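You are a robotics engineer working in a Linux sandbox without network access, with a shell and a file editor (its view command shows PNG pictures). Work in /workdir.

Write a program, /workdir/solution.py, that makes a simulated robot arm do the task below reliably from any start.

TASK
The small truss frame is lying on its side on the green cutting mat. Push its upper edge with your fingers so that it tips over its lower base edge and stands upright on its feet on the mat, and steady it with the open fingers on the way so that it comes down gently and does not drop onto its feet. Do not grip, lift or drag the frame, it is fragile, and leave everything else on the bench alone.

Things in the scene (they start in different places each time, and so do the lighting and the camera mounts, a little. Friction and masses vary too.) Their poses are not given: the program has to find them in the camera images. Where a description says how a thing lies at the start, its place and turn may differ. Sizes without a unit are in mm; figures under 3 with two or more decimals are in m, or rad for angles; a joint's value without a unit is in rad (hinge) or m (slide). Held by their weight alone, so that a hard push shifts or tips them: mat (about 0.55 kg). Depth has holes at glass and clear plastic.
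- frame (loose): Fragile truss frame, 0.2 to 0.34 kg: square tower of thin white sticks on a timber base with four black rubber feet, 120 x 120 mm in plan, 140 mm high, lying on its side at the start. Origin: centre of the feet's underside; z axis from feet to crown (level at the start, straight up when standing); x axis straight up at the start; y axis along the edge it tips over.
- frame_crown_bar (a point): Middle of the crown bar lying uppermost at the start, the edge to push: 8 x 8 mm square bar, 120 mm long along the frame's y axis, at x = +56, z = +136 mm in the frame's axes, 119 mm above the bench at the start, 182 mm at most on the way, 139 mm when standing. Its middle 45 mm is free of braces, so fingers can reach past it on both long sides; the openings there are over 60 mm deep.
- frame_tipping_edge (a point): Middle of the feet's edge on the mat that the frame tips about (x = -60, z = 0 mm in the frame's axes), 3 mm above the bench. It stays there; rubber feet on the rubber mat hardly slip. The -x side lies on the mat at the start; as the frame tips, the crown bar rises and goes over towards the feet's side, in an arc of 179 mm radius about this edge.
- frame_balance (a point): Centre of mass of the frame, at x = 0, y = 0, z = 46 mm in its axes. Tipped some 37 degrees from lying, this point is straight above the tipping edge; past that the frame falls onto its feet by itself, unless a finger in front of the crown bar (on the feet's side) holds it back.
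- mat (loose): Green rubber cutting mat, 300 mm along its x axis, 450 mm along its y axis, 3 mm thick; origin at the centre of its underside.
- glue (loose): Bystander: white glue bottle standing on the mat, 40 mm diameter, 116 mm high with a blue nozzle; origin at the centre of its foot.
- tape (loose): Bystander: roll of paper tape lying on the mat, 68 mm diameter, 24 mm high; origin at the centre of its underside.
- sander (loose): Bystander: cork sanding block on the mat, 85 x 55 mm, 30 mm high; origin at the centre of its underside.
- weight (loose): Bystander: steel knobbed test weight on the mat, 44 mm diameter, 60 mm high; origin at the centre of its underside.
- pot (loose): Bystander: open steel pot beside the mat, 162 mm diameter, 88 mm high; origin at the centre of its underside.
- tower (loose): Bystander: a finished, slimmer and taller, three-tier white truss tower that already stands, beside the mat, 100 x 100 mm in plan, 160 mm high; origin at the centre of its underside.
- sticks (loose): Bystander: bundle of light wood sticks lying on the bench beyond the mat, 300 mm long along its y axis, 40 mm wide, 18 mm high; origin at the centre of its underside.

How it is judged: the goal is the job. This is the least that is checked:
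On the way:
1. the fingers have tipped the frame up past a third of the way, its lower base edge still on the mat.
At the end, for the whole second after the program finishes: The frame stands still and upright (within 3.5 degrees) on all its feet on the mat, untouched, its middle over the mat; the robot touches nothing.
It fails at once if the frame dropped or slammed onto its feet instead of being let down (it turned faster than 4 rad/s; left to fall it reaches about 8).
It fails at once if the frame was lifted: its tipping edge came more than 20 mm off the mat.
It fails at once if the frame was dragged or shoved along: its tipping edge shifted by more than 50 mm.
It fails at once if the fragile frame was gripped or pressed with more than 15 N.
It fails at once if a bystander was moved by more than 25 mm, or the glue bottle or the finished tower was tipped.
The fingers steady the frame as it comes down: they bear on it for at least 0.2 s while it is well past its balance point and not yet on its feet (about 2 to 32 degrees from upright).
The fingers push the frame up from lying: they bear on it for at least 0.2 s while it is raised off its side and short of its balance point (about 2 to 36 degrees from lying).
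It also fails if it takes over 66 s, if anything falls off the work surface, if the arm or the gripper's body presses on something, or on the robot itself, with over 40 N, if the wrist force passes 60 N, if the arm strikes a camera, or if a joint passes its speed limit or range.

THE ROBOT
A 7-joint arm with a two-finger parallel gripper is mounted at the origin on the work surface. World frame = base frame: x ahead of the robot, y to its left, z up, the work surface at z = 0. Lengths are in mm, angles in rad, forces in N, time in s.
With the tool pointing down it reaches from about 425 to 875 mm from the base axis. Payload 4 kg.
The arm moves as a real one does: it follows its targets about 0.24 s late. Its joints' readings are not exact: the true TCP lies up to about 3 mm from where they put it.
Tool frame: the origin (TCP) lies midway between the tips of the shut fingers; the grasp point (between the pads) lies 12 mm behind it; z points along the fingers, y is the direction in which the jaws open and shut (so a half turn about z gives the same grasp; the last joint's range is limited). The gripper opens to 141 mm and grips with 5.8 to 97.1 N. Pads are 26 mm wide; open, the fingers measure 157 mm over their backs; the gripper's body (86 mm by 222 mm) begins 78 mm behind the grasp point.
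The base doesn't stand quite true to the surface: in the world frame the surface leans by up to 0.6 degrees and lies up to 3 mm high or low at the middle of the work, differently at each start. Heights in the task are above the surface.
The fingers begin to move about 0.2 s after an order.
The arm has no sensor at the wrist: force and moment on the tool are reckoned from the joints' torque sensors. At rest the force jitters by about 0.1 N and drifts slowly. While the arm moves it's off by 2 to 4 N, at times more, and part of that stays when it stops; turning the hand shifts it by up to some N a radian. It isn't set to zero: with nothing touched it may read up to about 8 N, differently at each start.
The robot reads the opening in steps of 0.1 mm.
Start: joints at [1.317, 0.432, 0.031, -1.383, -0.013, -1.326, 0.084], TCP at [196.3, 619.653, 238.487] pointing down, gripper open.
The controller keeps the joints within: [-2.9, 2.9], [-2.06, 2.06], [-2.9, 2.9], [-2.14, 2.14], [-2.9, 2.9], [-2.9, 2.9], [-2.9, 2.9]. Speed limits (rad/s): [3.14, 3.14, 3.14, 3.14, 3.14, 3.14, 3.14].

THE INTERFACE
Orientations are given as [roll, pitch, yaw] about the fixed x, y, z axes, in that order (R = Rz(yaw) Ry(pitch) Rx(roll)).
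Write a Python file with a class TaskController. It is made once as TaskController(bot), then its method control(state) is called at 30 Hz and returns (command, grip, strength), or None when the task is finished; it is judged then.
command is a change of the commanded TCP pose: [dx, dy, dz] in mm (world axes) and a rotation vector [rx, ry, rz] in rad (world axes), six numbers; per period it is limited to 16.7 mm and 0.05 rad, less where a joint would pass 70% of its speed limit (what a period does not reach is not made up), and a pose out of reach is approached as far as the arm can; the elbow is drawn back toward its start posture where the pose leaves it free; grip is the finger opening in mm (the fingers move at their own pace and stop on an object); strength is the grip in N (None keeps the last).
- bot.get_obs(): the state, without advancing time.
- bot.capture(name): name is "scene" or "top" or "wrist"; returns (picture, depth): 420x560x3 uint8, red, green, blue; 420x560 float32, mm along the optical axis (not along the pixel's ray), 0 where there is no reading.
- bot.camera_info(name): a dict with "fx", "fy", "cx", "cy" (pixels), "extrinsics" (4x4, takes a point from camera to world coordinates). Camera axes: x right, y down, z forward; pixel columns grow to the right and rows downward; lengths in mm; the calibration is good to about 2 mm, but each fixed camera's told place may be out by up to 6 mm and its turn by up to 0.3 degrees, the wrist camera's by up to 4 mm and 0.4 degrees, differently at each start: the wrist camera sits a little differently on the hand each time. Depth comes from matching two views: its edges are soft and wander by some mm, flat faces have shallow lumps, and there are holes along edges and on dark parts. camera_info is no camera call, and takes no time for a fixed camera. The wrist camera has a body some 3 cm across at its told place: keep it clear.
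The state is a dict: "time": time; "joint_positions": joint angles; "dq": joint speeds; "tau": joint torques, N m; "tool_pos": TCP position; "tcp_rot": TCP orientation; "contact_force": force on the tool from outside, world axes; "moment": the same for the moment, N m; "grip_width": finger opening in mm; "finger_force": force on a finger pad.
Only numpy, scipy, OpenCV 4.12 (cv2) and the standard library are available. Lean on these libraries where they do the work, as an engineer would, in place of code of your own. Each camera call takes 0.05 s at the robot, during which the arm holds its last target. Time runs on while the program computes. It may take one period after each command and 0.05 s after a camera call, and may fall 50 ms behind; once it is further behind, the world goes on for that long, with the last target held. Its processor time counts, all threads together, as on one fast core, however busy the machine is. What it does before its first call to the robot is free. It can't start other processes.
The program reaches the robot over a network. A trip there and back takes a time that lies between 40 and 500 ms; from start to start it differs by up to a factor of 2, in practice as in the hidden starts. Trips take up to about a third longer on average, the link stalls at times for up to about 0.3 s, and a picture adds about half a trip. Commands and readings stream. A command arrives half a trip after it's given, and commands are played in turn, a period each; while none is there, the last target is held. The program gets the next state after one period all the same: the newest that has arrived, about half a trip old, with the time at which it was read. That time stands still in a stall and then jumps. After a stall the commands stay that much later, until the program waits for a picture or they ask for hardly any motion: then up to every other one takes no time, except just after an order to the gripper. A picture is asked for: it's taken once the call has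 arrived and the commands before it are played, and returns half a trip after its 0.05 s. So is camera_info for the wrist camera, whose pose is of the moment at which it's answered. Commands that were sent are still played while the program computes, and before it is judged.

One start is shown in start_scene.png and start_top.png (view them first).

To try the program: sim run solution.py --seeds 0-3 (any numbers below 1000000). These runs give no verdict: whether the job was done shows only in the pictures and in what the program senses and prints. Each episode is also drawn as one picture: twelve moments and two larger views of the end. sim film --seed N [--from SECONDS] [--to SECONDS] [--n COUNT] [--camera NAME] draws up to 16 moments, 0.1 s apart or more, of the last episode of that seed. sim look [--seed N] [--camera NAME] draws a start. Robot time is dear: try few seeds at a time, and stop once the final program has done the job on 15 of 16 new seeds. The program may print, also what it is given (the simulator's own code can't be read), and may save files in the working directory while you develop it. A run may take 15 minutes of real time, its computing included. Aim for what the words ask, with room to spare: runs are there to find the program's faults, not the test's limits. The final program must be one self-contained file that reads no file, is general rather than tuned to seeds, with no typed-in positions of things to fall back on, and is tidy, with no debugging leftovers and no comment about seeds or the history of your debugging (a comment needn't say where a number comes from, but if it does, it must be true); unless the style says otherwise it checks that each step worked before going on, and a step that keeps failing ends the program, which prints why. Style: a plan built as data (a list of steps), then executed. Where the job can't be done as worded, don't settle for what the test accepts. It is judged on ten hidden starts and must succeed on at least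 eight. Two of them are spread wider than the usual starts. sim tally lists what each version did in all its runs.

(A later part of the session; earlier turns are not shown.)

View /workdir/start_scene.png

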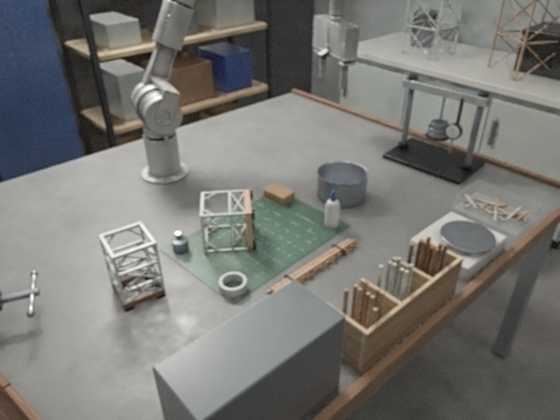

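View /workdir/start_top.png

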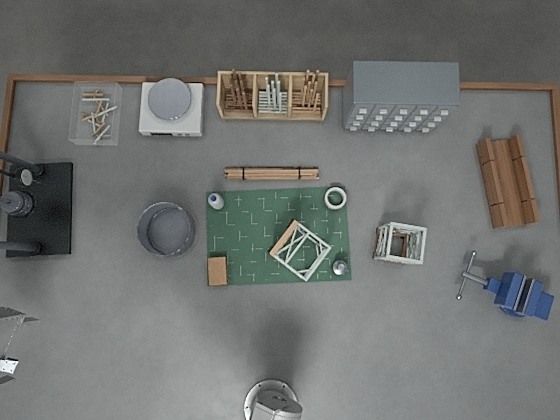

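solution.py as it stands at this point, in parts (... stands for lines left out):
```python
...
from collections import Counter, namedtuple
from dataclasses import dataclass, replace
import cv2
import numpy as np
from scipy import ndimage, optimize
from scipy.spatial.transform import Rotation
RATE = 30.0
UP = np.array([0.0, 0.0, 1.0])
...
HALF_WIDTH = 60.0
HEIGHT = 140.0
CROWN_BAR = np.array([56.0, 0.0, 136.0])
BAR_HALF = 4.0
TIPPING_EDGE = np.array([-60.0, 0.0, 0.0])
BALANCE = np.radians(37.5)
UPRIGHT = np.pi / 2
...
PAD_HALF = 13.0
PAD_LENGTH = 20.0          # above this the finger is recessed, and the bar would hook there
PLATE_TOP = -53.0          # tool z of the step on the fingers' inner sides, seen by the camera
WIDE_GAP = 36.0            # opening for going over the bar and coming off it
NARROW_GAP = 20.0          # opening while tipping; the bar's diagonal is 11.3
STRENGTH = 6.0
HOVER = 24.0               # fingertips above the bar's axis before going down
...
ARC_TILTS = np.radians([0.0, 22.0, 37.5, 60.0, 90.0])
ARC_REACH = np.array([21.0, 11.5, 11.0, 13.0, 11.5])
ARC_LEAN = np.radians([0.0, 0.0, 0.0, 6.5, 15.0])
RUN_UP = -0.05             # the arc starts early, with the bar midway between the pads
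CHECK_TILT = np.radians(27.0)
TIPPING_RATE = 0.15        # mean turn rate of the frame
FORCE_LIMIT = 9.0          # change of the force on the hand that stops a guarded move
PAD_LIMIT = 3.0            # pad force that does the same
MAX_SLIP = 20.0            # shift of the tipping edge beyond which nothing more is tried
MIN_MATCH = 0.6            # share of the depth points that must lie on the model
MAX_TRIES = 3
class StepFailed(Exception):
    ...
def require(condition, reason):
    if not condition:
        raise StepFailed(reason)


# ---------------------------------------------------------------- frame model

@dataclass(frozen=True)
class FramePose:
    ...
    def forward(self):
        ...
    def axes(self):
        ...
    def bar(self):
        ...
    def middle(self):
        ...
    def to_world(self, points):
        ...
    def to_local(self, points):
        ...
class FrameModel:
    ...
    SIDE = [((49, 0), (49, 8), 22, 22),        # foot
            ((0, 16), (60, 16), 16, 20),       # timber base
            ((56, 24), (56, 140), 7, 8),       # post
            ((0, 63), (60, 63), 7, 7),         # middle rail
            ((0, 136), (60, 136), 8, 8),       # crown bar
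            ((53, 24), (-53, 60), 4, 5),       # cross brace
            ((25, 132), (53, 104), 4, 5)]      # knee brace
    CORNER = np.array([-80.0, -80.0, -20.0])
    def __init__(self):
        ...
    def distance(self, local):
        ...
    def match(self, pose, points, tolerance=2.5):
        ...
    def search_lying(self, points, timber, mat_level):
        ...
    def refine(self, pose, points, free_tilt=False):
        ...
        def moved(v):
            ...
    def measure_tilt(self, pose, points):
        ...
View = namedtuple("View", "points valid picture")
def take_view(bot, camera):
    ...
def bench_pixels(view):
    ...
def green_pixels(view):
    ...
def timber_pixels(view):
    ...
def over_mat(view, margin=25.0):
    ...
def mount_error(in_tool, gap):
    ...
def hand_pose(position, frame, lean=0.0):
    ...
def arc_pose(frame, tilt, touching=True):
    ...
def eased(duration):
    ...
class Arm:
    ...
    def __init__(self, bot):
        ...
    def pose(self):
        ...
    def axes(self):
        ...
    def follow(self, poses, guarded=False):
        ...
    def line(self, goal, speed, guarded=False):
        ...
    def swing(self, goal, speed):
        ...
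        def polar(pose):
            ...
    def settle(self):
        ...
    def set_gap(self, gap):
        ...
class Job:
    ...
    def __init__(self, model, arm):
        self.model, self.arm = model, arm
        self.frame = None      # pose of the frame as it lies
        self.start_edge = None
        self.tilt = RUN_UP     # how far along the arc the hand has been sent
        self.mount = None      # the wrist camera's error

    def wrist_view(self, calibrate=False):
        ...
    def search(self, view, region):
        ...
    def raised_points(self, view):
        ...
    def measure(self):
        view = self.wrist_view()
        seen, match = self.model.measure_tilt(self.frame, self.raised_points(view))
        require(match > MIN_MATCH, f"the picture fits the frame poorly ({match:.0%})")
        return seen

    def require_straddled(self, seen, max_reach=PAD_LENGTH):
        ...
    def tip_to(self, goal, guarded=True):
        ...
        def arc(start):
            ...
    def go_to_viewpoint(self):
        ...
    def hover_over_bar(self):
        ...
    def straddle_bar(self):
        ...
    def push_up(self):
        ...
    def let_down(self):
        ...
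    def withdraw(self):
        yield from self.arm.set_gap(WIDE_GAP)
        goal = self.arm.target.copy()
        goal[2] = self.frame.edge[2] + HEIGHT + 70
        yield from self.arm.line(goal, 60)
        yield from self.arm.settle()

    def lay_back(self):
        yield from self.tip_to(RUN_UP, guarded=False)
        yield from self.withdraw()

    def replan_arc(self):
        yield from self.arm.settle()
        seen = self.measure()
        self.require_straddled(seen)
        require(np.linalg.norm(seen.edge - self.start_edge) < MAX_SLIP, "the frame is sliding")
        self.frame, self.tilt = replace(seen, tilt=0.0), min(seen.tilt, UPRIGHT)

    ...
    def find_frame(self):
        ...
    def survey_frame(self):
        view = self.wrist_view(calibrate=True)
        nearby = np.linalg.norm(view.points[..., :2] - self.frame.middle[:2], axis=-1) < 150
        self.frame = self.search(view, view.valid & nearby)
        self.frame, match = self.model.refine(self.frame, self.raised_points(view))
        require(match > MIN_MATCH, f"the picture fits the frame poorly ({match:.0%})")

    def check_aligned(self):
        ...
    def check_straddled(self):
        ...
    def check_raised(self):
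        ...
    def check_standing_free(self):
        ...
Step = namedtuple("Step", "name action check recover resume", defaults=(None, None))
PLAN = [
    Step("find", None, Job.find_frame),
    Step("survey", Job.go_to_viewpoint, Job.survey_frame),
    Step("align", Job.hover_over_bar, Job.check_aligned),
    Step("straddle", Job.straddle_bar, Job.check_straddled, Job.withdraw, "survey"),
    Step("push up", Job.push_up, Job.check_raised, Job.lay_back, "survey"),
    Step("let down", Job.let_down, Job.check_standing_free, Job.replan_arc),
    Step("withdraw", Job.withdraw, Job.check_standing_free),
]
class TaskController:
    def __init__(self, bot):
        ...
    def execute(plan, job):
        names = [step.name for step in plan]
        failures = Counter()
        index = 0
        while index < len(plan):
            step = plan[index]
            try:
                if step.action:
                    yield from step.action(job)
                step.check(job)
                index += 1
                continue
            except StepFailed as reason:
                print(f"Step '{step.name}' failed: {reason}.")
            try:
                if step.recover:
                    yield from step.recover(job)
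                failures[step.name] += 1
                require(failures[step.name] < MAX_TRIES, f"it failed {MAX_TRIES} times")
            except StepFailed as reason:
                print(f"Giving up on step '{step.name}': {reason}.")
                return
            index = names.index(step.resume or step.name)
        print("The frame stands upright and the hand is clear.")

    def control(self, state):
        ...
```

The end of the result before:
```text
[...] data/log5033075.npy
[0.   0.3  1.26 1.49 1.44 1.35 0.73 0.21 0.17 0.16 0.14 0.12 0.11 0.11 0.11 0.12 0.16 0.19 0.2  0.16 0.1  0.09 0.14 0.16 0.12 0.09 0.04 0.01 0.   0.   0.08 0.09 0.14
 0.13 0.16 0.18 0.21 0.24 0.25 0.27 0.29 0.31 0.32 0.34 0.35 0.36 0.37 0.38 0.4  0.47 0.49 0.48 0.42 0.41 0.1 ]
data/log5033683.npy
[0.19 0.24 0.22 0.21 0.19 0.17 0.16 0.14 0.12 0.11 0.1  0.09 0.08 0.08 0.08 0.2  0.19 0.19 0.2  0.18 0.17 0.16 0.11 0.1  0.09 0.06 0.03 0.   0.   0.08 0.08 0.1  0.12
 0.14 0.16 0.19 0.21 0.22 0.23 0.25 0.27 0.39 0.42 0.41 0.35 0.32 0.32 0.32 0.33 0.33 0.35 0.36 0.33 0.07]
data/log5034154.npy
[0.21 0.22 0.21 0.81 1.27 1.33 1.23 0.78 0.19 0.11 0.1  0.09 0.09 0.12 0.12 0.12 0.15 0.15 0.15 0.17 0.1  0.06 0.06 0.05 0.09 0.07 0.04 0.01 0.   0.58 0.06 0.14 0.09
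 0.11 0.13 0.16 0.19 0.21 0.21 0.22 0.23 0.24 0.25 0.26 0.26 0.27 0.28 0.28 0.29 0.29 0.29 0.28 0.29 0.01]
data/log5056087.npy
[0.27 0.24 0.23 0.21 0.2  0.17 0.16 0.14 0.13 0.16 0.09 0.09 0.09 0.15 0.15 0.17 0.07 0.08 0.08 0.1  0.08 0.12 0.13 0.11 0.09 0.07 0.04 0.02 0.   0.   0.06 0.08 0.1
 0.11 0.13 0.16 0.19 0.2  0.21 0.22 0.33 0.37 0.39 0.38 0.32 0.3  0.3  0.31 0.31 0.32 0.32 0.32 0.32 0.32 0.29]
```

```bash
cd /workdir; python3 -c "
import numpy as np,glob
np.set_printoptions(precision=2,suppress=True,linewidth=150)
for f,e,h in (('data/log5034154.npy',[593,-121.5,-2.1],64.1),('data/log5033075.npy',[518.4,39.2,2.9],73.4)):
  L=np.load(f);print(f); k=np.nonzero(L[:,7]>0)[0][0]; L=L[k-18:k+66:3]
  h=np.radians(h)
  th=np.linspace(-.1,.7,200); ub=-136*np.cos(th)+116*np.sin(th); hb=116*np.cos(th)+136*np.sin(th)
  cu=ub-4*np.cos(th)-4*np.sin(th); ch=hb+4*np.sin(th)-4*np.cos(th)
  o=[]
  for P in (L[:,1:4],L[:,9:12]):
    u=(P[:,:2]-e[:2])@[np.cos(h),np.sin(h)]; o+=[np.degrees(np.interp(u-10,cu,th)),np.interp(u-10,cu,ch)-(P[:,2]-e[2])]
  print(np.c_[L[:,0],np.array(o).T,L[:,7],np.degrees(L[:,12:19]-L[0,12:19])])
"
```

```text
data/log5034154.npy
[[14.1  -2.89 17.36 -1.46 16.69  0.    0.    0.    0.    0.    0.    0.    0.  ]
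 [14.19 -2.76 17.69 -0.77 16.85  0.   -0.    0.    0.03 -0.   -0.02  0.    0.06]
 [14.31 -2.62 17.56  0.04 17.02  0.    0.   -0.05  0.07 -0.   -0.05 -0.15  0.17]
 [14.41 -2.26 17.19  0.89 16.71  0.    0.05 -0.18  0.11 -0.   -0.08 -0.32  0.28]
 [14.51 -1.53 17.48  1.83 16.37  0.    0.16 -0.32  0.15  0.03 -0.1  -0.52  0.42]
 [14.61 -0.62 17.34  2.85 16.    0.    0.29 -0.46  0.2   0.17 -0.14 -0.73  0.59]
 [14.71  0.28 16.93  3.96 15.61  0.21  0.43 -0.62  0.24  0.33 -0.18 -0.99  0.77]
 [14.8   1.02 16.3   5.12 15.19  0.22  0.54 -0.77  0.27  0.48 -0.21 -1.26  0.96]
 [14.89  1.74 15.44  6.35 14.76  0.22  0.64 -0.93  0.32  0.63 -0.24 -1.54  1.16]
 [14.93  2.06 14.99  7.62 14.31  0.21  0.69 -1.    0.34  0.71 -0.26 -1.68  1.26]
 [14.93  2.06 14.99  8.93 13.85  0.21  0.69 -1.    0.34  0.71 -0.26 -1.68  1.26]
 [15.21  4.13 12.66 10.26 13.38  0.58  1.02 -1.44  0.46  1.13 -0.37 -2.5   1.86]
 [15.31  4.72 12.73 11.61 12.91  0.81  1.17 -1.51  0.47  1.21 -0.42 -2.67  1.75]
 [15.41  5.51 12.78 12.97 12.43  1.08  1.33 -1.61  0.48  1.32 -0.46 -2.89  1.98]
 [15.51  6.64 12.82 14.31 11.97  1.27  1.54 -1.76  0.53  1.47 -0.49 -3.2   2.27]
 [15.61  7.97 12.83 15.64 11.51  1.33  1.77 -1.93  0.6   1.66 -0.52 -3.56  2.58]
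 [15.71  9.38 12.82 16.93 11.06  1.33  2.03 -2.1   0.67  1.85 -0.56 -3.93  2.92]
 [15.81 10.84 12.8  18.19 10.63  1.28  2.29 -2.27  0.75  2.05 -0.58 -4.3   3.27]
 [15.91 12.33 12.78 19.4  10.21  1.23  2.55 -2.43  0.83  2.26 -0.58 -4.67  3.62]
 [16.01 13.8  12.72 20.55  9.82  1.01  2.82 -2.59  0.91  2.47 -0.59 -5.03  3.98]
 [16.1  15.12 12.64 21.62  9.45  0.78  3.07 -2.72  0.99  2.65 -0.61 -5.35  4.31]
 [16.2  16.52 12.53 22.62  9.36  0.5   3.34 -2.86  1.07  2.86 -0.63 -5.69  4.67]
 [16.31 17.99 12.34 23.54  9.42  0.19  3.63 -2.99  1.16  3.07 -0.66 -6.03  5.05]
 [16.41 19.19 11.89 24.35  9.47  0.11  3.89 -3.11  1.22  3.26 -0.71 -6.34  5.39]
 [16.51 20.23 11.09 25.07  9.51  0.11  4.13 -3.22  1.28  3.46 -0.77 -6.64  5.71]
 [16.61 21.21 10.39 25.68  9.55  0.1   4.35 -3.32  1.33  3.65 -0.82 -6.91  6.02]
 [16.69 22.01 10.04 26.18  9.58  0.1   4.53 -3.39  1.37  3.79 -0.85 -7.1   6.27]
 [16.81 23.06  9.81 26.56  9.6   0.09  4.77 -3.46  1.43  3.95 -0.89 -7.34  6.58]]
data/log5033075.npy
[[13.13 -2.99 16.73 -1.66 16.6   0.    0.    0.    0.    0.    0.    0.    0.  ]
 [13.23 -2.89 16.98 -1.   16.76  0.    0.    0.    0.03  0.   -0.03  0.    0.08]
 [13.32 -2.85 17.07 -0.23 16.94  0.    0.   -0.    0.07 -0.   -0.06 -0.11  0.17]
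 [13.43 -2.58 16.81  0.6  16.78  0.    0.05 -0.12  0.11 -0.   -0.1  -0.31  0.32]
 [13.53 -1.96 16.9   1.51 16.45  0.    0.16 -0.25  0.15  0.06 -0.13 -0.51  0.48]
 [13.62 -1.01 16.89  2.51 16.09  0.    0.3  -0.42  0.2   0.23 -0.18 -0.74  0.68]
 [13.72 -0.03 16.77  3.59 15.7   0.    0.47 -0.6   0.26  0.4  -0.24 -1.02  0.9 ]
 [13.82  0.62 15.84  4.74 15.29  0.3   0.58 -0.78  0.31  0.57 -0.32 -1.35  1.17]
 [13.93  0.96 13.68  5.94 14.86  0.3   0.59 -0.99  0.38  0.77 -0.39 -1.73  1.47]
 [14.03  1.83 12.74  7.2  14.41  0.9   0.79 -1.2   0.43  0.98 -0.51 -2.12  1.78]
 [14.13  3.21 12.86  8.5  13.96  1.26  1.06 -1.41  0.51  1.19 -0.6  -2.54  2.12]
 [14.22  4.51 12.95  9.82 13.49  1.49  1.32 -1.61  0.59  1.39 -0.68 -2.92  2.46]
 [14.32  5.93 12.99 11.17 13.02  1.49  1.6  -1.82  0.7   1.62 -0.79 -3.35  2.87]
 [14.43  7.4  13.04 12.52 12.54  1.47  1.88 -2.03  0.82  1.86 -0.88 -3.78  3.33]
 [14.53  8.9  13.08 13.87 12.08  1.44  2.15 -2.23  0.95  2.1  -0.93 -4.21  3.73]
 [14.59  9.92 13.09 15.2  11.61  1.35  2.32 -2.36  1.04  2.27 -0.96 -4.5   4.  ]
 [14.59  9.92 13.09 16.51 11.16  1.35  2.32 -2.36  1.04  2.27 -0.96 -4.5   4.  ]
 [14.83 13.43 13.1  17.78 10.72  1.    2.92 -2.79  1.36  2.84 -0.97 -5.45  4.94]
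 [14.93 14.06 13.01 19.01 10.3   0.73  3.05 -2.86  1.43  2.95 -1.02 -5.64  5.13]
 [15.03 14.6  12.92 20.18  9.9   0.46  3.16 -2.93  1.49  3.04 -1.06 -5.8   5.33]
 [15.13 15.58 12.76 21.28  9.52  0.21  3.35 -3.04  1.59  3.21 -1.11 -6.06  5.65]
 [15.23 16.59 12.18 22.31  9.29  0.18  3.56 -3.17  1.71  3.42 -1.19 -6.42  6.01]
 [15.33 17.65 11.45 23.25  9.35  0.17  3.78 -3.3   1.83  3.64 -1.27 -6.82  6.4 ]
 [15.43 18.75 10.78 24.1   9.4   0.16  4.   -3.43  1.96  3.88 -1.35 -7.2   6.8 ]
 [15.53 19.75 10.27 24.85  9.45  0.16  4.21 -3.53  2.08  4.08 -1.41 -7.52  7.16]
 [15.6  20.58  9.96 25.5   9.48  0.15  4.37 -3.61  2.18  4.24 -1.46 -7.73  7.45]
 [15.72 21.87  9.64 26.03  9.52  0.14  4.62 -3.71  2.34  4.47 -1.52 -8.04  7.9 ]
 [15.83 22.9   9.54 26.45  9.54  0.13  4.82 -3.77  2.47  4.65 -1.58 -8.27  8.25]]
```

```bash
cd /workdir; python3 - <<'E'
s=open('solution.py').read()
def rep(a,b):
    global s
    assert s.count(a)==1,a
    s=s.replace(a,b)
rep("        self.start_edge = None\n","        self.start_edge = None     # tipping edge before the first touch\n        self.seen = None           # latest measured pose of the frame\n")
rep("self.frame = None      #","self.frame = None          #")
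rep("self.tilt = RUN_UP     #","self.tilt = RUN_UP         #")
rep("self.mount = None      #","self.mount = None          #")
rep('''        seen, match = self.model.measure_tilt(self.frame, self.raised_points(view))
        require(match > MIN_MATCH, f"the picture fits the frame poorly ({match:.0%})")
        return seen
''','''        self.seen, match = self.model.measure_tilt(self.frame, self.raised_points(view))
        require_match(match)
        return self.seen

    @property
    def slip(self):
        return np.linalg.norm(self.seen.edge - self.start_edge)
''')
s=s.replace('''        require(match > MIN_MATCH, f"the picture fits the frame poorly ({match:.0%})")''','        require_match(match)')
rep('''        raise StepFailed(reason)
''','''        raise StepFailed(reason)


def require_match(match):
    require(match > MIN_MATCH, f"the picture fits the frame poorly ({match:.0%})")
''')
rep("np.linalg.norm(seen.edge - self.start_edge) < MAX_SLIP","self.slip < MAX_SLIP")
rep('''        print("The frame stands upright and the hand is clear.")''','''        print(f"The frame stands {np.degrees(abs(job.seen.tilt - UPRIGHT)):.1f} degrees from "
              f"upright; its tipping edge moved by {job.slip:.1f} mm.")''')
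rep("    def lay_back(self):","    # Recoveries\n\n    def lay_back(self):")
open('solution.py','w').write(s)
E
cat > inj.txt <<'E'

_c=Job.check_raised; _n=[0,0]
def _cr(j):
    _c(j); _n[0]+=1; require(_n[0]>1,'injected')
PLAN[4]=PLAN[4]._replace(check=_cr)
_f=Arm.follow
_t=Job.tip_to
def _tt(j,goal,guarded=True):
    for c in _t(j,goal,guarded):
        yield c
        if j.tilt>1.2 and not _n[1]:
            _n[1]=1; raise StepFailed('injected')
Job.tip_to=_tt
E
cat solution.py inj.txt > dev.py; sim run dev.py --seeds 8; cat solution.py
```

```text
seed 8: ran (49.96 s, 0.49 s of it while the program computed)
  peaks (forces smoothed over 0.04 s; joint_speed as a share of its limit): {'wrist_N': 5.87, 'joint_speed': 0.17}
  printed:
    Step 'push up' failed: injected.
    Step 'let down' failed: injected.
    The frame stands 0.4 degrees from upright; its tipping edge moved by 2.8 mm.
seed 8 drawn, picture: /workdir/pics/film_14_8.png
1 run
"""Stand a lying truss frame on its feet without gripping it.

The hand points down and its open fingers straddle the upper crown bar, with
play on both sides. The hand then follows the bar's arc about the tipping edge:
the rear finger pushes the frame up to its balance point, and from there the
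front finger lets it down. PLAN lists the steps; TaskController executes them.
Lengths are in mm, angles in rad, forces in N, times in s.
"""
from collections import Counter, namedtuple
from dataclasses import dataclass, replace

import cv2
import numpy as np
from scipy import ndimage, optimize
from scipy.spatial.transform import Rotation

RATE = 30.0
UP = np.array([0.0, 0.0, 1.0])

# The frame, in its own axes.
HALF_WIDTH = 60.0
HEIGHT = 140.0
CROWN_BAR = np.array([56.0, 0.0, 136.0])
BAR_HALF = 4.0
TIPPING_EDGE = np.array([-60.0, 0.0, 0.0])
BALANCE = np.radians(37.5)
UPRIGHT = np.pi / 2

# The hand.
PAD_HALF = 13.0
PAD_LENGTH = 20.0          # above this the finger is recessed, and the bar would hook there
PLATE_TOP = -53.0          # tool z of the step on the fingers' inner sides, seen by the camera
WIDE_GAP = 36.0            # opening for going over the bar and coming off it
NARROW_GAP = 20.0          # opening while tipping; the bar's diagonal is 11.3
STRENGTH = 6.0
HOVER = 24.0               # fingertips above the bar's axis before going down

# Near both ends of the arc, friction could wedge the frame between pad and mat.
# There the fingertips' reach past the bar's axis shrinks, so that the pads slide
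# upward on the bar; on the way down the hand also leans over with the frame.
ARC_TILTS = np.radians([0.0, 22.0, 37.5, 60.0, 90.0])
ARC_REACH = np.array([21.0, 11.5, 11.0, 13.0, 11.5])
ARC_LEAN = np.radians([0.0, 0.0, 0.0, 6.5, 15.0])
RUN_UP = -0.05             # the arc starts early, with the bar midway between the pads
CHECK_TILT = np.radians(27.0)
TIPPING_RATE = 0.15        # mean turn rate of the frame
FORCE_LIMIT = 9.0          # change of the force on the hand that stops a guarded move
PAD_LIMIT = 3.0            # pad force that does the same
MAX_SLIP = 20.0            # shift of the tipping edge beyond which nothing more is tried

MIN_MATCH = 0.6            # share of the depth points that must lie on the model
MAX_TRIES = 3


class StepFailed(Exception):
    """A step did not have the effect it should have had."""


def require(condition, reason):
    if not condition:
        raise StepFailed(reason)


def require_match(match):
    require(match > MIN_MATCH, f"the picture fits the frame poorly ({match:.0%})")


# ---------------------------------------------------------------- frame model

@dataclass(frozen=True)
class FramePose:
    edge: np.ndarray       # middle of the tipping edge
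    heading: float         # direction in which the frame tips over
    tilt: float = 0.0      # 0 lying, UPRIGHT standing

    @property
    def forward(self):
        return np.array([np.cos(self.heading), np.sin(self.heading), 0.0])

    @property
    def axes(self):
        c, s = np.cos(self.tilt), np.sin(self.tilt)
        x, z = c * UP + s * self.forward, s * UP - c * self.forward
        return np.column_stack([x, np.cross(z, x), z])

    @property
    def bar(self):
        return self.to_world(CROWN_BAR)

    @property
    def middle(self):
        return self.to_world(np.array([0.0, 0.0, HEIGHT / 2]))

    def to_world(self, points):
        return (points - TIPPING_EDGE) @ self.axes.T + self.edge

    def to_local(self, points):
        return (points - self.edge) @ self.axes + TIPPING_EDGE


class FrameModel:
    """The truss as a 1 mm grid of distances to its surface."""

    # One side: (y, z) of both ends, width in the side's plane, thickness.
    SIDE = [((49, 0), (49, 8), 22, 22),        # foot
            ((0, 16), (60, 16), 16, 20),       # timber base
            ((56, 24), (56, 140), 7, 8),       # post
            ((0, 63), (60, 63), 7, 7),         # middle rail
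            ((0, 136), (60, 136), 8, 8),       # crown bar
            ((53, 24), (-53, 60), 4, 5),       # cross brace
            ((25, 132), (53, 104), 4, 5)]      # knee brace
    CORNER = np.array([-80.0, -80.0, -20.0])

    def __init__(self):
        x = np.arange(-80.0, 81.0)
        yz = np.stack(np.meshgrid(x, np.arange(-20.0, 161.0), indexing="ij"), -1)
        signed = np.full((len(x),) + yz.shape[:2], np.inf, np.float32)
        for a, b, width, thickness in self.SIDE:
            a, b = np.array(a, float), np.array(b, float)
            length = np.linalg.norm(b - a)
            along = (b - a) / length
            offset = yz - (a + b) / 2
            outside = np.broadcast_arrays(
                abs(abs(x) - HALF_WIDTH + thickness / 2)[:, None, None] - thickness / 2,
                abs(offset @ along) - length / 2,
                abs(offset @ [-along[1], along[0]]) - width / 2)
            box = (np.linalg.norm(np.maximum(outside, 0), axis=0)
                   + np.minimum(np.max(outside, axis=0), 0))
            signed = np.minimum(signed, box)
        signed = np.minimum(signed, signed[:, ::-1])
        self.field = np.minimum(signed, signed.transpose(1, 0, 2))

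    def distance(self, local):
        """Signed distance from the truss of points given in its axes."""
        return ndimage.map_coordinates(self.field, (local - self.CORNER).T,
                                       order=1, mode="nearest")

    def match(self, pose, points, tolerance=2.5):
        return np.mean(abs(self.distance(pose.to_local(points))) < tolerance)

    def search_lying(self, points, timber, mat_level):
        """Slide and turn the upper side's outline over a plan view of the points."""
        cell, half = 3.0, 33
        origin = points[:, :2].min(0) - cell * (half + 1)
        index = np.round((points[:, :2] - origin) / cell).astype(int)
        plan = np.zeros((*(index.max(0) + half + 2), 2), np.float32)
        plan[index[:, 0], index[:, 1], 0] = 1
        plan[index[timber, 0], index[timber, 1], 1] = 1
        steps = cell * np.arange(-half, half + 1)
        y, z = np.meshgrid(steps, HEIGHT / 2 - steps)
        side = np.column_stack([np.full(y.size, HALF_WIDTH - 1), y.ravel(), z.ravel()])
        near = np.clip(1 - self.distance(side) / 6, 0, 1).reshape(y.shape)
        outline = np.dstack([near, near * (z < 28)]).astype(np.float32)
        best = (-np.inf, None, None)
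        for degrees in range(0, 360, 4):
            turn = cv2.getRotationMatrix2D((half, half), degrees, 1)
            score = cv2.matchTemplate(plan, cv2.warpAffine(outline, turn, y.shape),
                                      cv2.TM_CCORR)
            _, top, _, (column, row) = cv2.minMaxLoc(score)
            if top > best[0]:
                best = (top, np.array([row, column]) + half, np.radians(degrees))
        pose = FramePose(np.append(origin + cell * best[1], mat_level), best[2])
        return replace(pose, edge=pose.edge + pose.forward * HEIGHT / 2)

    def refine(self, pose, points, free_tilt=False):
        """Robust least-squares fit from a nearby pose; returns the pose and its match."""
        points = points[(abs(pose.to_local(points) - [0, 0, HEIGHT / 2])
                         < [HALF_WIDTH + 12, HALF_WIDTH + 12, HEIGHT / 2 + 12]).all(1)]
        require(len(points) > 200, "the frame is not where it was expected")
        points = points[::1 + len(points) // 2500]

        def moved(v):
            return FramePose(pose.edge + v[:3], pose.heading + v[3] / 100,
                             pose.tilt + (v[4] / 100 if free_tilt else 0.0))

        fit = optimize.least_squares(lambda v: self.distance(moved(v).to_local(points)),
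                                     np.zeros(4 + free_tilt), loss="cauchy", max_nfev=25,
                                     ftol=1e-4)
        return moved(fit.x), self.match(moved(fit.x), points)

    def measure_tilt(self, pose, points):
        """Fit the frame at whatever tilt it has about its known tipping edge."""
        points = points[np.linalg.norm(points - pose.edge, axis=1) < 215]
        require(len(points) > 200, "the frame is not in view")
        sample = points[::1 + len(points) // 1000]
        guess = max((replace(pose, tilt=t) for t in np.linspace(0, UPRIGHT, 61)),
                    key=lambda p: self.match(p, sample, 4.0))
        return self.refine(guess, points, free_tilt=True)


# --------------------------------------------------------------------- vision

View = namedtuple("View", "points valid picture")


def take_view(bot, camera):
    picture, depth = bot.capture(camera)
    info = bot.camera_info(camera)
    to_world = np.asarray(info["extrinsics"], np.float32)
    rows, columns = np.indices(depth.shape, dtype=np.float32)
    points = np.dstack([(columns - info["cx"]) / info["fx"] * depth,
                        (rows - info["cy"]) / info["fy"] * depth, depth])
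    return View(cv2.transform(points.astype(np.float32), to_world[:3]), depth > 0, picture)


def bench_pixels(view):
    return view.valid & (abs(view.points[..., 2]) < 25)


def green_pixels(view):
    """Pixels at bench height that are greener than the bench is in this light."""
    red, green, blue = cv2.split(view.picture.astype(np.float32) + 1)
    greenness = green / (red + blue)
    bench = bench_pixels(view)
    require(bench.any(), "the bench is not in view")
    return bench & (greenness > 1.09 * np.median(greenness[bench]))


def timber_pixels(view):
    hsv = cv2.cvtColor(view.picture, cv2.COLOR_RGB2HSV)
    return cv2.inRange(hsv, (4, 40, 50), (30, 255, 255)) > 0


def over_mat(view, margin=25.0):
    """Mask of the pixels whose points lie over the largest green patch."""
    green = green_pixels(view)
    joined = cv2.morphologyEx(green.astype(np.uint8), cv2.MORPH_CLOSE, np.ones((5, 5)))
    count, labels, stats, _ = cv2.connectedComponentsWithStats(joined)
    require(count > 1, "the mat is not in view")
    mat = green & (labels == 1 + np.argmax(stats[1:, cv2.CC_STAT_AREA]))
    centre, size, degrees = cv2.minAreaRect(view.points[mat][:, :2].copy())
    axes = Rotation.from_euler("z", degrees, degrees=True).as_matrix()[:2, :2]
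    offset = abs((view.points[..., :2] - centre) @ axes)
    return view.valid & (offset < np.array(size) / 2 + margin).all(-1)


def mount_error(in_tool, gap):
    """How far the wrist camera misplaces the empty fingers, in tool axes."""
    x, y, z = in_tool.T
    fingers = (z > -45) & (z < -15) & (abs(x) < 25) & (abs(abs(y) - gap / 2 - 4) < 12)
    left, right = fingers & (y > 0), fingers & (y < 0)
    require(min(left.sum(), right.sum()) > 100, "the wrist camera does not see the fingers")
    dx = np.percentile(x[fingers], 75) - PAD_HALF
    dy = (np.percentile(y[left], 10) + np.percentile(y[right], 90)) / 2
    step = ((abs(z - PLATE_TOP) < 9) & (abs(x - dx - 7) < 3)
            & (abs(abs(y - dy) - gap / 2 - 1.5) < 1.5))
    require(step.sum() > 50, "the wrist camera does not see the finger plates")
    error = np.array([dx, dy, np.median(z[step]) - PLATE_TOP], np.float32)
    require(np.linalg.norm(error) < 10, "the fingers are out of place in the wrist picture")
    return error


# --------------------------------------------------------------------- motion

def hand_pose(position, frame, lean=0.0):
    """Pointing down, jaws across the bar, wrist camera on the side away from the base;
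    `lean` turns the hand the way the frame tips."""
    azimuth = np.arctan2(frame.edge[1], frame.edge[0])
    yaw = azimuth + (frame.heading - azimuth) % np.pi - np.pi / 2
    return np.array([*position, np.pi - lean * np.sin(frame.heading - yaw), 0.0, yaw])


def arc_pose(frame, tilt, touching=True):
    """Hand pose that holds the frame at this tilt: with the rear pad short of the
    balance point, with the front pad past it. If not touching, the bar is midway."""
    lean = np.interp(tilt, ARC_TILTS, ARC_LEAN)
    reach = np.interp(tilt, ARC_TILTS, ARC_REACH)
    play = NARROW_GAP / 2 - BAR_HALF * (np.cos(tilt - lean) + abs(np.sin(tilt - lean)))
    lead = np.interp(tilt, [BALANCE, BALANCE + 0.2], [play, -play]) if touching else 0.0
    across = np.cos(lean) * frame.forward - np.sin(lean) * UP
    along = -np.sin(lean) * frame.forward - np.cos(lean) * UP
    return hand_pose(replace(frame, tilt=tilt).bar + lead * across + reach * along, frame, lean)


def eased(duration):
    """Progress from 0 to 1, one value per period, starting and ending at rest."""
    count = max(int(duration * RATE), 8)
    return (1 - np.cos(np.pi * np.arange(1, count + 1) / count)) / 2


class Arm:
    """Motions as generators of commands. Poses are [x, y, z, roll, pitch, yaw]."""

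    def __init__(self, bot):
        self.bot = bot
        self.state = bot.get_obs()
        self.target = self.pose
        self.gap = WIDE_GAP

    @property
    def pose(self):
        pose = np.concatenate([self.state["tool_pos"], self.state["tcp_rot"]])
        pose[3] %= 2 * np.pi
        return pose

    @property
    def axes(self):
        return Rotation.from_euler("xyz", self.state["tcp_rot"]).as_matrix()

    def follow(self, poses, guarded=False):
        rest_force = np.array(self.state["contact_force"])
        over = 0
        for pose in poses:
            turn = (Rotation.from_euler("xyz", pose[3:])
                    * Rotation.from_euler("xyz", self.target[3:]).inv())
            command = np.concatenate([pose[:3] - self.target[:3], turn.as_rotvec()])
            self.target = pose
            yield command
            force = np.linalg.norm(self.state["contact_force"] - rest_force)
            pad = self.state["finger_force"]
            over = over + 1 if force > FORCE_LIMIT or pad > PAD_LIMIT else 0
            require(not guarded or over < 3,
                    f"the hand met resistance ({force:.0f} N, {pad:.1f} N on a pad)")

    def line(self, goal, speed, guarded=False):
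        start, change = self.target, goal - self.target
        duration = max(np.linalg.norm(change[:3]) / speed, abs(change[3:]).max() / 0.6)
        yield from self.follow((start + s * change for s in eased(duration)), guarded)

    def swing(self, goal, speed):
        """Go round the base, keeping the hand's distance from it."""
        def polar(pose):
            return np.array([np.hypot(*pose[:2]), np.arctan2(pose[1], pose[0]), *pose[2:]])

        start = polar(self.target)
        change = polar(goal) - start
        duration = max(np.linalg.norm(goal[:3] - self.target[:3]) / speed,
                       abs(change[5]) / 0.6, 0.6)
        path = (start + s * change for s in eased(duration))
        yield from self.follow(np.array([p[0] * np.cos(p[1]), p[0] * np.sin(p[1]), *p[2:]])
                               for p in path)

    def settle(self):
        """Wait until the commands are played and the arm and fingers are at rest."""
        for _ in range(10):
            yield np.zeros(6)
        self.bot.camera_info("wrist")      # answered once the commands before it are played
        self.state = mark = self.bot.get_obs()
        for _ in range(int(2 * RATE)):
            yield np.zeros(6)
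            if (np.linalg.norm(self.state["tool_pos"] - mark["tool_pos"]) > 0.3
                    or abs(self.state["grip_width"] - mark["grip_width"]) > 0.3
                    or np.abs(self.state["dq"]).max() > 0.04):
                mark = self.state
            elif self.state["time"] - mark["time"] > 0.15:
                break
        self.target = self.pose

    def set_gap(self, gap):
        self.gap = gap
        for _ in range(10):
            yield np.zeros(6)


# ---------------------------------------------------------------------- steps

class Job:
    """The actions and checks that the plan is made of. Actions yield commands;
    both raise StepFailed when something is wrong."""

    def __init__(self, model, arm):
        self.model, self.arm = model, arm
        self.frame = None          # pose of the frame as it lies
        self.start_edge = None     # tipping edge before the first touch
        self.seen = None           # latest measured pose of the frame
        self.tilt = RUN_UP         # how far along the arc the hand has been sent
        self.mount = None          # the wrist camera's error

    def wrist_view(self, calibrate=False):
        """Wrist picture, corrected for the camera's error and with the hand masked."""
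        view = take_view(self.arm.bot, "wrist")
        axes, gap = self.arm.axes.astype(np.float32), self.arm.state["grip_width"]
        in_tool = (view.points - self.arm.pose[:3].astype(np.float32)) @ axes
        if calibrate:
            self.mount = mount_error(in_tool[view.valid], gap)
        x, y, z = np.moveaxis(in_tool - self.mount, -1, 0)
        hand = (z < -45) | ((z < 10) & (abs(x) < PAD_HALF + 6) & (abs(y) < gap / 2 + 16))
        return View(view.points - axes @ self.mount, view.valid & ~hand, view.picture)

    def search(self, view, region):
        ground = region & bench_pixels(view)
        require(ground.sum() > 500, "the mat is not in view")
        level = float(np.median(view.points[ground][:, 2]))
        upper = region & (abs(view.points[..., 2] - level - 2 * HALF_WIDTH + 5) < 18)
        require(upper.sum() > 100, "nothing on the mat is as high as the lying frame")
        return self.model.search_lying(view.points[upper], timber_pixels(view)[upper], level)

    def raised_points(self, view):
        return view.points[view.valid & (view.points[..., 2] > self.frame.edge[2] + 40)]

    def measure(self):
        view = self.wrist_view()
        self.seen, match = self.model.measure_tilt(self.frame, self.raised_points(view))
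        require_match(match)
        return self.seen

    @property
    def slip(self):
        return np.linalg.norm(self.seen.edge - self.start_edge)

    def require_straddled(self, seen, max_reach=PAD_LENGTH):
        x, y, z = (seen.bar - self.arm.pose[:3]) @ self.arm.axes
        require(abs(x) < 7 and abs(y) < self.arm.state["grip_width"] / 2 and 4 < -z < max_reach,
                f"the bar is not between the pads (at {x:.0f}, {y:.0f}, {z:.0f} in tool axes)")

    def tip_to(self, goal, guarded=True):
        """Move the hand onto the bar's arc and along it to the given tilt."""
        def arc(start):
            for s in eased(abs(goal - start) / TIPPING_RATE):
                self.tilt = start + s * (goal - start)
                yield arc_pose(self.frame, self.tilt)

        yield from self.arm.line(arc_pose(self.frame, self.tilt), 10, guarded)
        yield from self.arm.follow(arc(self.tilt), guarded)

    # Actions

    def go_to_viewpoint(self):
        goal = hand_pose(self.frame.middle + 180 * UP, self.frame)
        goal[:2] -= 35 * np.array([np.cos(goal[5]), np.sin(goal[5])])
        yield from self.arm.swing(goal, 250)
        yield from self.arm.settle()

    def hover_over_bar(self):
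        yield from self.arm.line(hand_pose(self.frame.bar + HOVER * UP, self.frame), 90)
        yield from self.arm.settle()

    def straddle_bar(self):
        yield from self.arm.line(hand_pose(self.frame.bar + HOVER * UP, self.frame), 20)
        self.tilt = RUN_UP
        yield from self.arm.line(arc_pose(self.frame, self.tilt), 30, guarded=True)
        yield from self.arm.settle()

    def push_up(self):
        yield from self.arm.set_gap(NARROW_GAP)
        yield from self.tip_to(CHECK_TILT)
        yield from self.arm.settle()

    def let_down(self):
        yield from self.tip_to(UPRIGHT)
        yield from self.arm.line(arc_pose(self.frame, UPRIGHT, touching=False), 8, guarded=True)
        yield from self.arm.settle()

    def withdraw(self):
        yield from self.arm.set_gap(WIDE_GAP)
        goal = self.arm.target.copy()
        goal[2] = self.frame.edge[2] + HEIGHT + 70
        yield from self.arm.line(goal, 60)
        yield from self.arm.settle()

    # Recoveries

    def lay_back(self):
        yield from self.tip_to(RUN_UP, guarded=False)
        yield from self.withdraw()

    def replan_arc(self):
        yield from self.arm.settle()
        seen = self.measure()
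        self.require_straddled(seen)
        require(self.slip < MAX_SLIP, "the frame is sliding")
        self.frame, self.tilt = replace(seen, tilt=0.0), min(seen.tilt, UPRIGHT)

    # Checks

    def find_frame(self):
        view = take_view(self.arm.bot, "top")
        self.frame = self.search(view, over_mat(view))

    def survey_frame(self):
        view = self.wrist_view(calibrate=True)
        nearby = np.linalg.norm(view.points[..., :2] - self.frame.middle[:2], axis=-1) < 150
        self.frame = self.search(view, view.valid & nearby)
        self.frame, match = self.model.refine(self.frame, self.raised_points(view))
        require_match(match)

    def check_aligned(self):
        view = self.wrist_view(calibrate=True)
        frame, match = self.model.refine(self.frame, self.raised_points(view))
        require_match(match)
        self.frame, self.start_edge = frame, frame.edge
        miss = hand_pose(frame.bar, frame) - self.arm.pose
        require(np.hypot(*miss[:2]) < 5 and abs(miss[5]) < 0.05, "the hand is not over the bar")

    def check_straddled(self):
        self.require_straddled(self.measure(), max_reach=PAD_LENGTH + 12)

    def check_raised(self):
        seen = self.measure()
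        require(abs(seen.tilt - CHECK_TILT) < np.radians(6),
                f"the frame is tilted by {np.degrees(seen.tilt):.0f} degrees")
        self.require_straddled(seen)

    def check_standing_free(self):
        off = np.degrees(abs(self.measure().tilt - UPRIGHT))
        require(off < 3, f"the frame is {off:.0f} degrees from upright")
        require(self.arm.state["finger_force"] < 0.1, "the frame still leans on a finger")


# If a step fails, its `recover` action runs and the plan resumes at `resume`
# (by default the step itself).
Step = namedtuple("Step", "name action check recover resume", defaults=(None, None))

PLAN = [
    Step("find", None, Job.find_frame),
    Step("survey", Job.go_to_viewpoint, Job.survey_frame),
    Step("align", Job.hover_over_bar, Job.check_aligned),
    Step("straddle", Job.straddle_bar, Job.check_straddled, Job.withdraw, "survey"),
    Step("push up", Job.push_up, Job.check_raised, Job.lay_back, "survey"),
    Step("let down", Job.let_down, Job.check_standing_free, Job.replan_arc),
    Step("withdraw", Job.withdraw, Job.check_standing_free),
]


class TaskController:
    def __init__(self, bot):
        model = FrameModel()
        self.arm = Arm(bot)
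        self.commands = self.execute(PLAN, Job(model, self.arm))

    @staticmethod
    def execute(plan, job):
        names = [step.name for step in plan]
        failures = Counter()
        index = 0
        while index < len(plan):
            step = plan[index]
            try:
                if step.action:
                    yield from step.action(job)
                step.check(job)
                index += 1
                continue
            except StepFailed as reason:
                print(f"Step '{step.name}' failed: {reason}.")
            try:
                if step.recover:
                    yield from step.recover(job)
                failures[step.name] += 1
                require(failures[step.name] < MAX_TRIES, f"it failed {MAX_TRIES} times")
            except StepFailed as reason:
                print(f"Giving up on step '{step.name}': {reason}.")
                return
            index = names.index(step.resume or step.name)
        print(f"The frame stands {np.degrees(abs(job.seen.tilt - UPRIGHT)):.1f} degrees from "
              f"upright; its tipping edge moved by {job.slip:.1f} mm.")

    def control(self, state):
        self.arm.state = state
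        command = next(self.commands, None)
        return None if command is None else (command, self.arm.gap, STRENGTH)
```

```bash
cd /workdir; sim run solution.py --seeds 100-107 | grep -v -e drawn -e printed:
```

```text
seed 100: ran (29.78 s, 0.33 s of it while the program computed)
  peaks (forces smoothed over 0.04 s; joint_speed as a share of its limit): {'wrist_N': 2.52, 'joint_speed': 0.18}
    The frame stands 0.1 degrees from upright; its tipping edge moved by 2.2 mm.
seed 101: ran (29.59 s, 0.35 s of it while the program computed)
  peaks (forces smoothed over 0.04 s; joint_speed as a share of its limit): {'wrist_N': 1.56, 'joint_speed': 0.17}
    The frame stands 0.4 degrees from upright; its tipping edge moved by 2.2 mm.
seed 102: ran (30.29 s, 0.33 s of it while the program computed)
  peaks (forces smoothed over 0.04 s; joint_speed as a share of its limit): {'wrist_N': 3.4, 'joint_speed': 0.16}
    The frame stands 0.0 degrees from upright; its tipping edge moved by 1.9 mm.
seed 103: ran (30.34 s, 0.34 s of it while the program computed)
  peaks (forces smoothed over 0.04 s; joint_speed as a share of its limit): {'wrist_N': 4.44, 'joint_speed': 0.19}
    The frame stands 0.2 degrees from upright; its tipping edge moved by 2.8 mm.
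seed 104: ran (29.88 s, 0.38 s of it while the program computed)
  peaks (forces smoothed over 0.04 s; joint_speed as a share of its limit): {'wrist_N': 3.84, 'joint_speed': 0.17}
    The frame stands 0.2 degrees from upright; its tipping edge moved by 3.0 mm.
seed 105: ran (30.19 s, 0.34 s of it while the program computed)
  peaks (forces smoothed over 0.04 s; joint_speed as a share of its limit): {'wrist_N': 1.31, 'joint_speed': 0.17}
    The frame stands 0.3 degrees from upright; its tipping edge moved by 3.0 mm.
seed 106: ran (30.56 s, 0.37 s of it while the program computed)
  peaks (forces smoothed over 0.04 s; joint_speed as a share of its limit): {'wrist_N': 3.9, 'joint_speed': 0.18}
    The frame stands 0.6 degrees from upright; its tipping edge moved by 0.9 mm.
seed 107: ran (29.67 s, 0.37 s of it while the program computed)
  peaks (forces smoothed over 0.04 s; joint_speed as a share of its limit): {'wrist_N': 2.15, 'joint_speed': 0.2}
    The frame stands 0.2 degrees from upright; its tipping edge moved by 0.6 mm.
8 run
```

```bash
cd /workdir; sim run solution.py --seeds 5108-5115 | grep -v -e drawn -e printed:; sim tally; python3 -c "
import cv2,glob,numpy as np
fs=sorted(glob.glob('pics/film_*_10[0-7].png'))+sorted(glob.glob('pics/film_*_51??.png'))
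ims=[cv2.imread(f) for f in fs]; print(len(ims))
t=[np.hstack([cv2.resize(i[675:,:600],(240,180),interpolation=cv2.INTER_AREA),i[765:1005,730:1050][::1,::1].copy() if 0 else cv2.resize(i[765:1005,730:1050],(240,180))]) for i in ims]
cv2.imwrite('v.png',np.vstack([np.hstack(t[k:k+4]) for k in range(0,16,4)]))
t=[np.hstack([cv2.resize(i[70:180,50:240],(247,143)),cv2.resize(i[520:630,950:1140],(247,143))]) for i in ims]
cv2.imwrite('v2.png',np.vstack([np.hstack(t[k:k+4]) for k in range(0,16,4)]))
"; sim film --seed 103 --from 18.5 --to 25.5 --n 16 --camera scene
```

View /workdir/v.png

View /workdir/v2.png

```text
seed 5108: ran (30.88 s, 0.37 s of it while the program computed)
  peaks (forces smoothed over 0.04 s; joint_speed as a share of its limit): {'wrist_N': 1.26, 'joint_speed': 0.16}
    The frame stands 0.1 degrees from upright; its tipping edge moved by 2.1 mm.
seed 5109: ran (30.77 s, 0.39 s of it while the program computed)
  peaks (forces smoothed over 0.04 s; joint_speed as a share of its limit): {'wrist_N': 1.04, 'joint_speed': 0.13}
    The frame stands 0.1 degrees from upright; its tipping edge moved by 1.1 mm.
seed 5110: ran (30.03 s, 0.37 s of it while the program computed)
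  peaks (forces smoothed over 0.04 s; joint_speed as a share of its limit): {'wrist_N': 1.2, 'joint_speed': 0.13}
    The frame stands 0.5 degrees from upright; its tipping edge moved by 1.8 mm.
seed 5111: ran (30.63 s, 0.37 s of it while the program computed)
  peaks (forces smoothed over 0.04 s; joint_speed as a share of its limit): {'wrist_N': 2.02, 'joint_speed': 0.18}
    The frame stands 0.5 degrees from upright; its tipping edge moved by 3.5 mm.
seed 5112: ran (29.7 s, 0.33 s of it while the program computed)
  peaks (forces smoothed over 0.04 s; joint_speed as a share of its limit): {'wrist_N': 1.46, 'joint_speed': 0.16}
    The frame stands 0.2 degrees from upright; its tipping edge moved by 1.7 mm.
seed 5113: ran (30.51 s, 0.35 s of it while the program computed)
  peaks (forces smoothed over 0.04 s; joint_speed as a share of its limit): {'wrist_N': 1.71, 'joint_speed': 0.17}
    The frame stands 0.7 degrees from upright; its tipping edge moved by 1.0 mm.
seed 5114: ran (29.77 s, 0.33 s of it while the program computed)
  peaks (forces smoothed over 0.04 s; joint_speed as a share of its limit): {'wrist_N': 1.25, 'joint_speed': 0.18}
    The frame stands 0.4 degrees from upright; its tipping edge moved by 3.1 mm.
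seed 5115: ran (29.06 s, 0.35 s of it while the program computed)
  peaks (forces smoothed over 0.04 s; joint_speed as a share of its limit): {'wrist_N': 1.81, 'joint_speed': 0.14}
    The frame stands 0.9 degrees from upright; its tipping edge moved by 3.6 mm.
8 run
version 1, probe.py: 2 runs, on seeds 0-1; peak wrist force 0 N, highest fall 0 mm
version 2, probe.py: 2 runs, on seeds 2-3; peak wrist force 2 N, highest fall 0 mm
version 3, dev.py: 2 runs, on seeds 2-3; peak wrist force 7 N, highest fall 7 mm
version 4, dev.py: 2 runs, on seeds 2-3; peak wrist force 5 N, highest fall 0 mm
version 5, dev.py: 5 runs, on seeds 3-7; peak wrist force 5 N, highest fall 0 mm
version 6, dev.py: 1 runs, on seeds 8; peak wrist force 6 N, highest fall 0 mm
version 7, solution.py as it stands: 16 runs, on seeds 100-107,5108-5115; peak wrist force 4 N, highest fall 0 mm
16
picture: /workdir/pics/part_3_103.png
```

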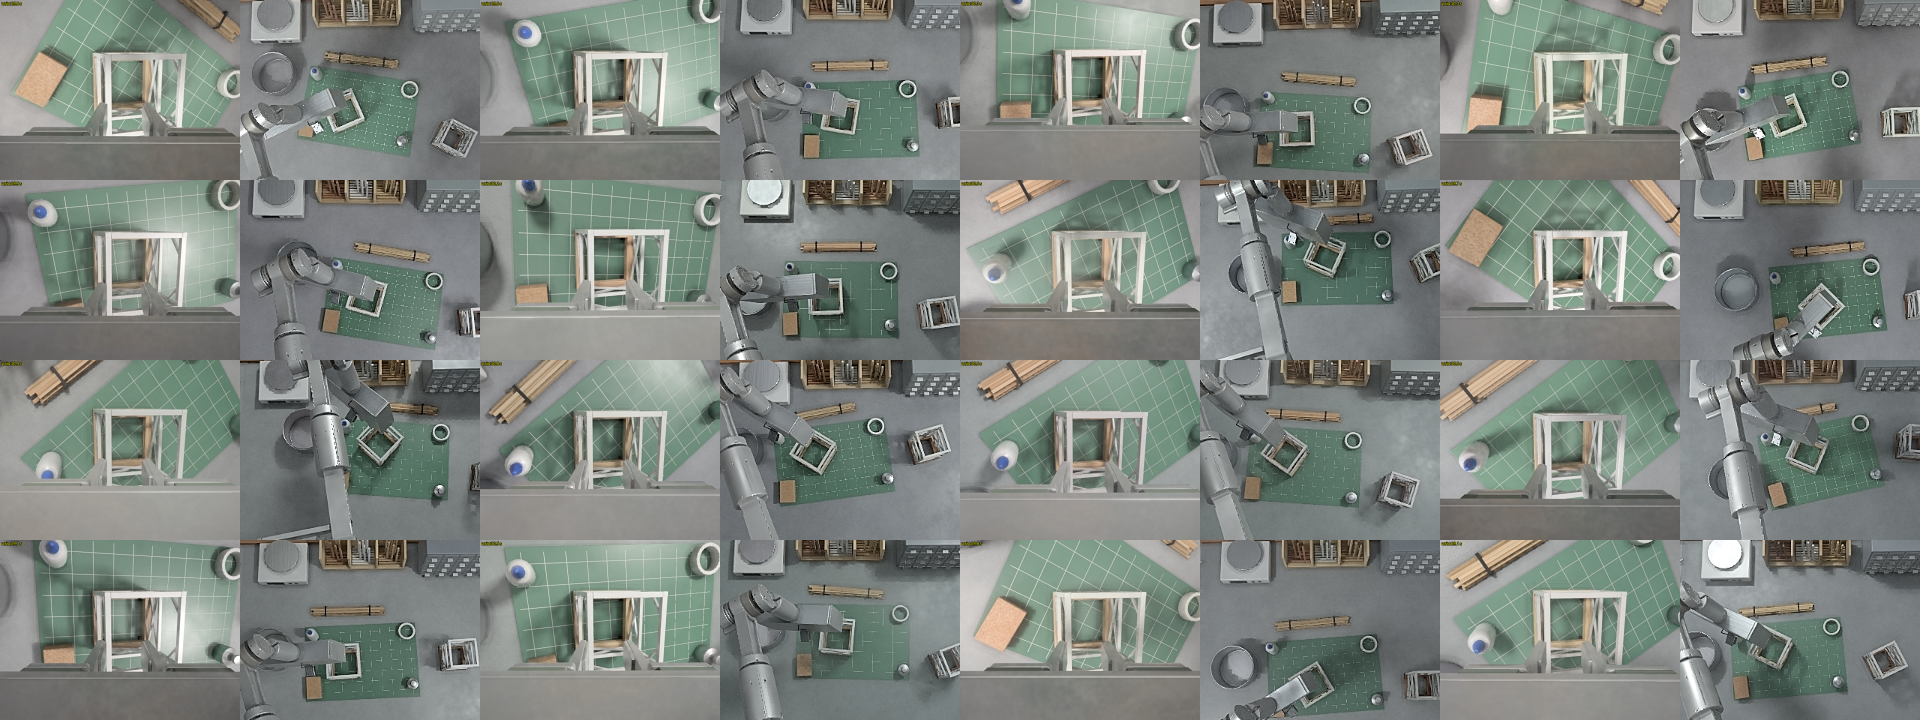

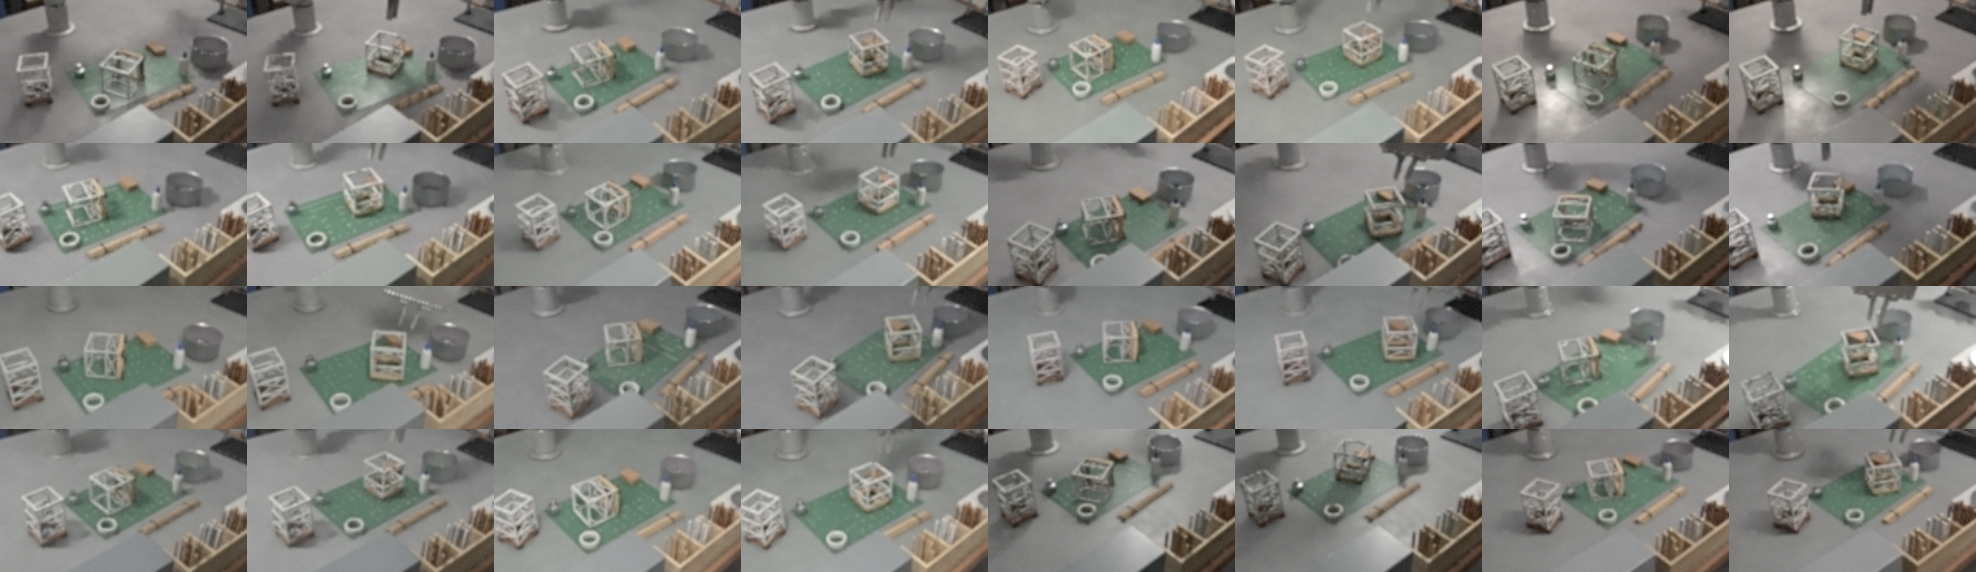

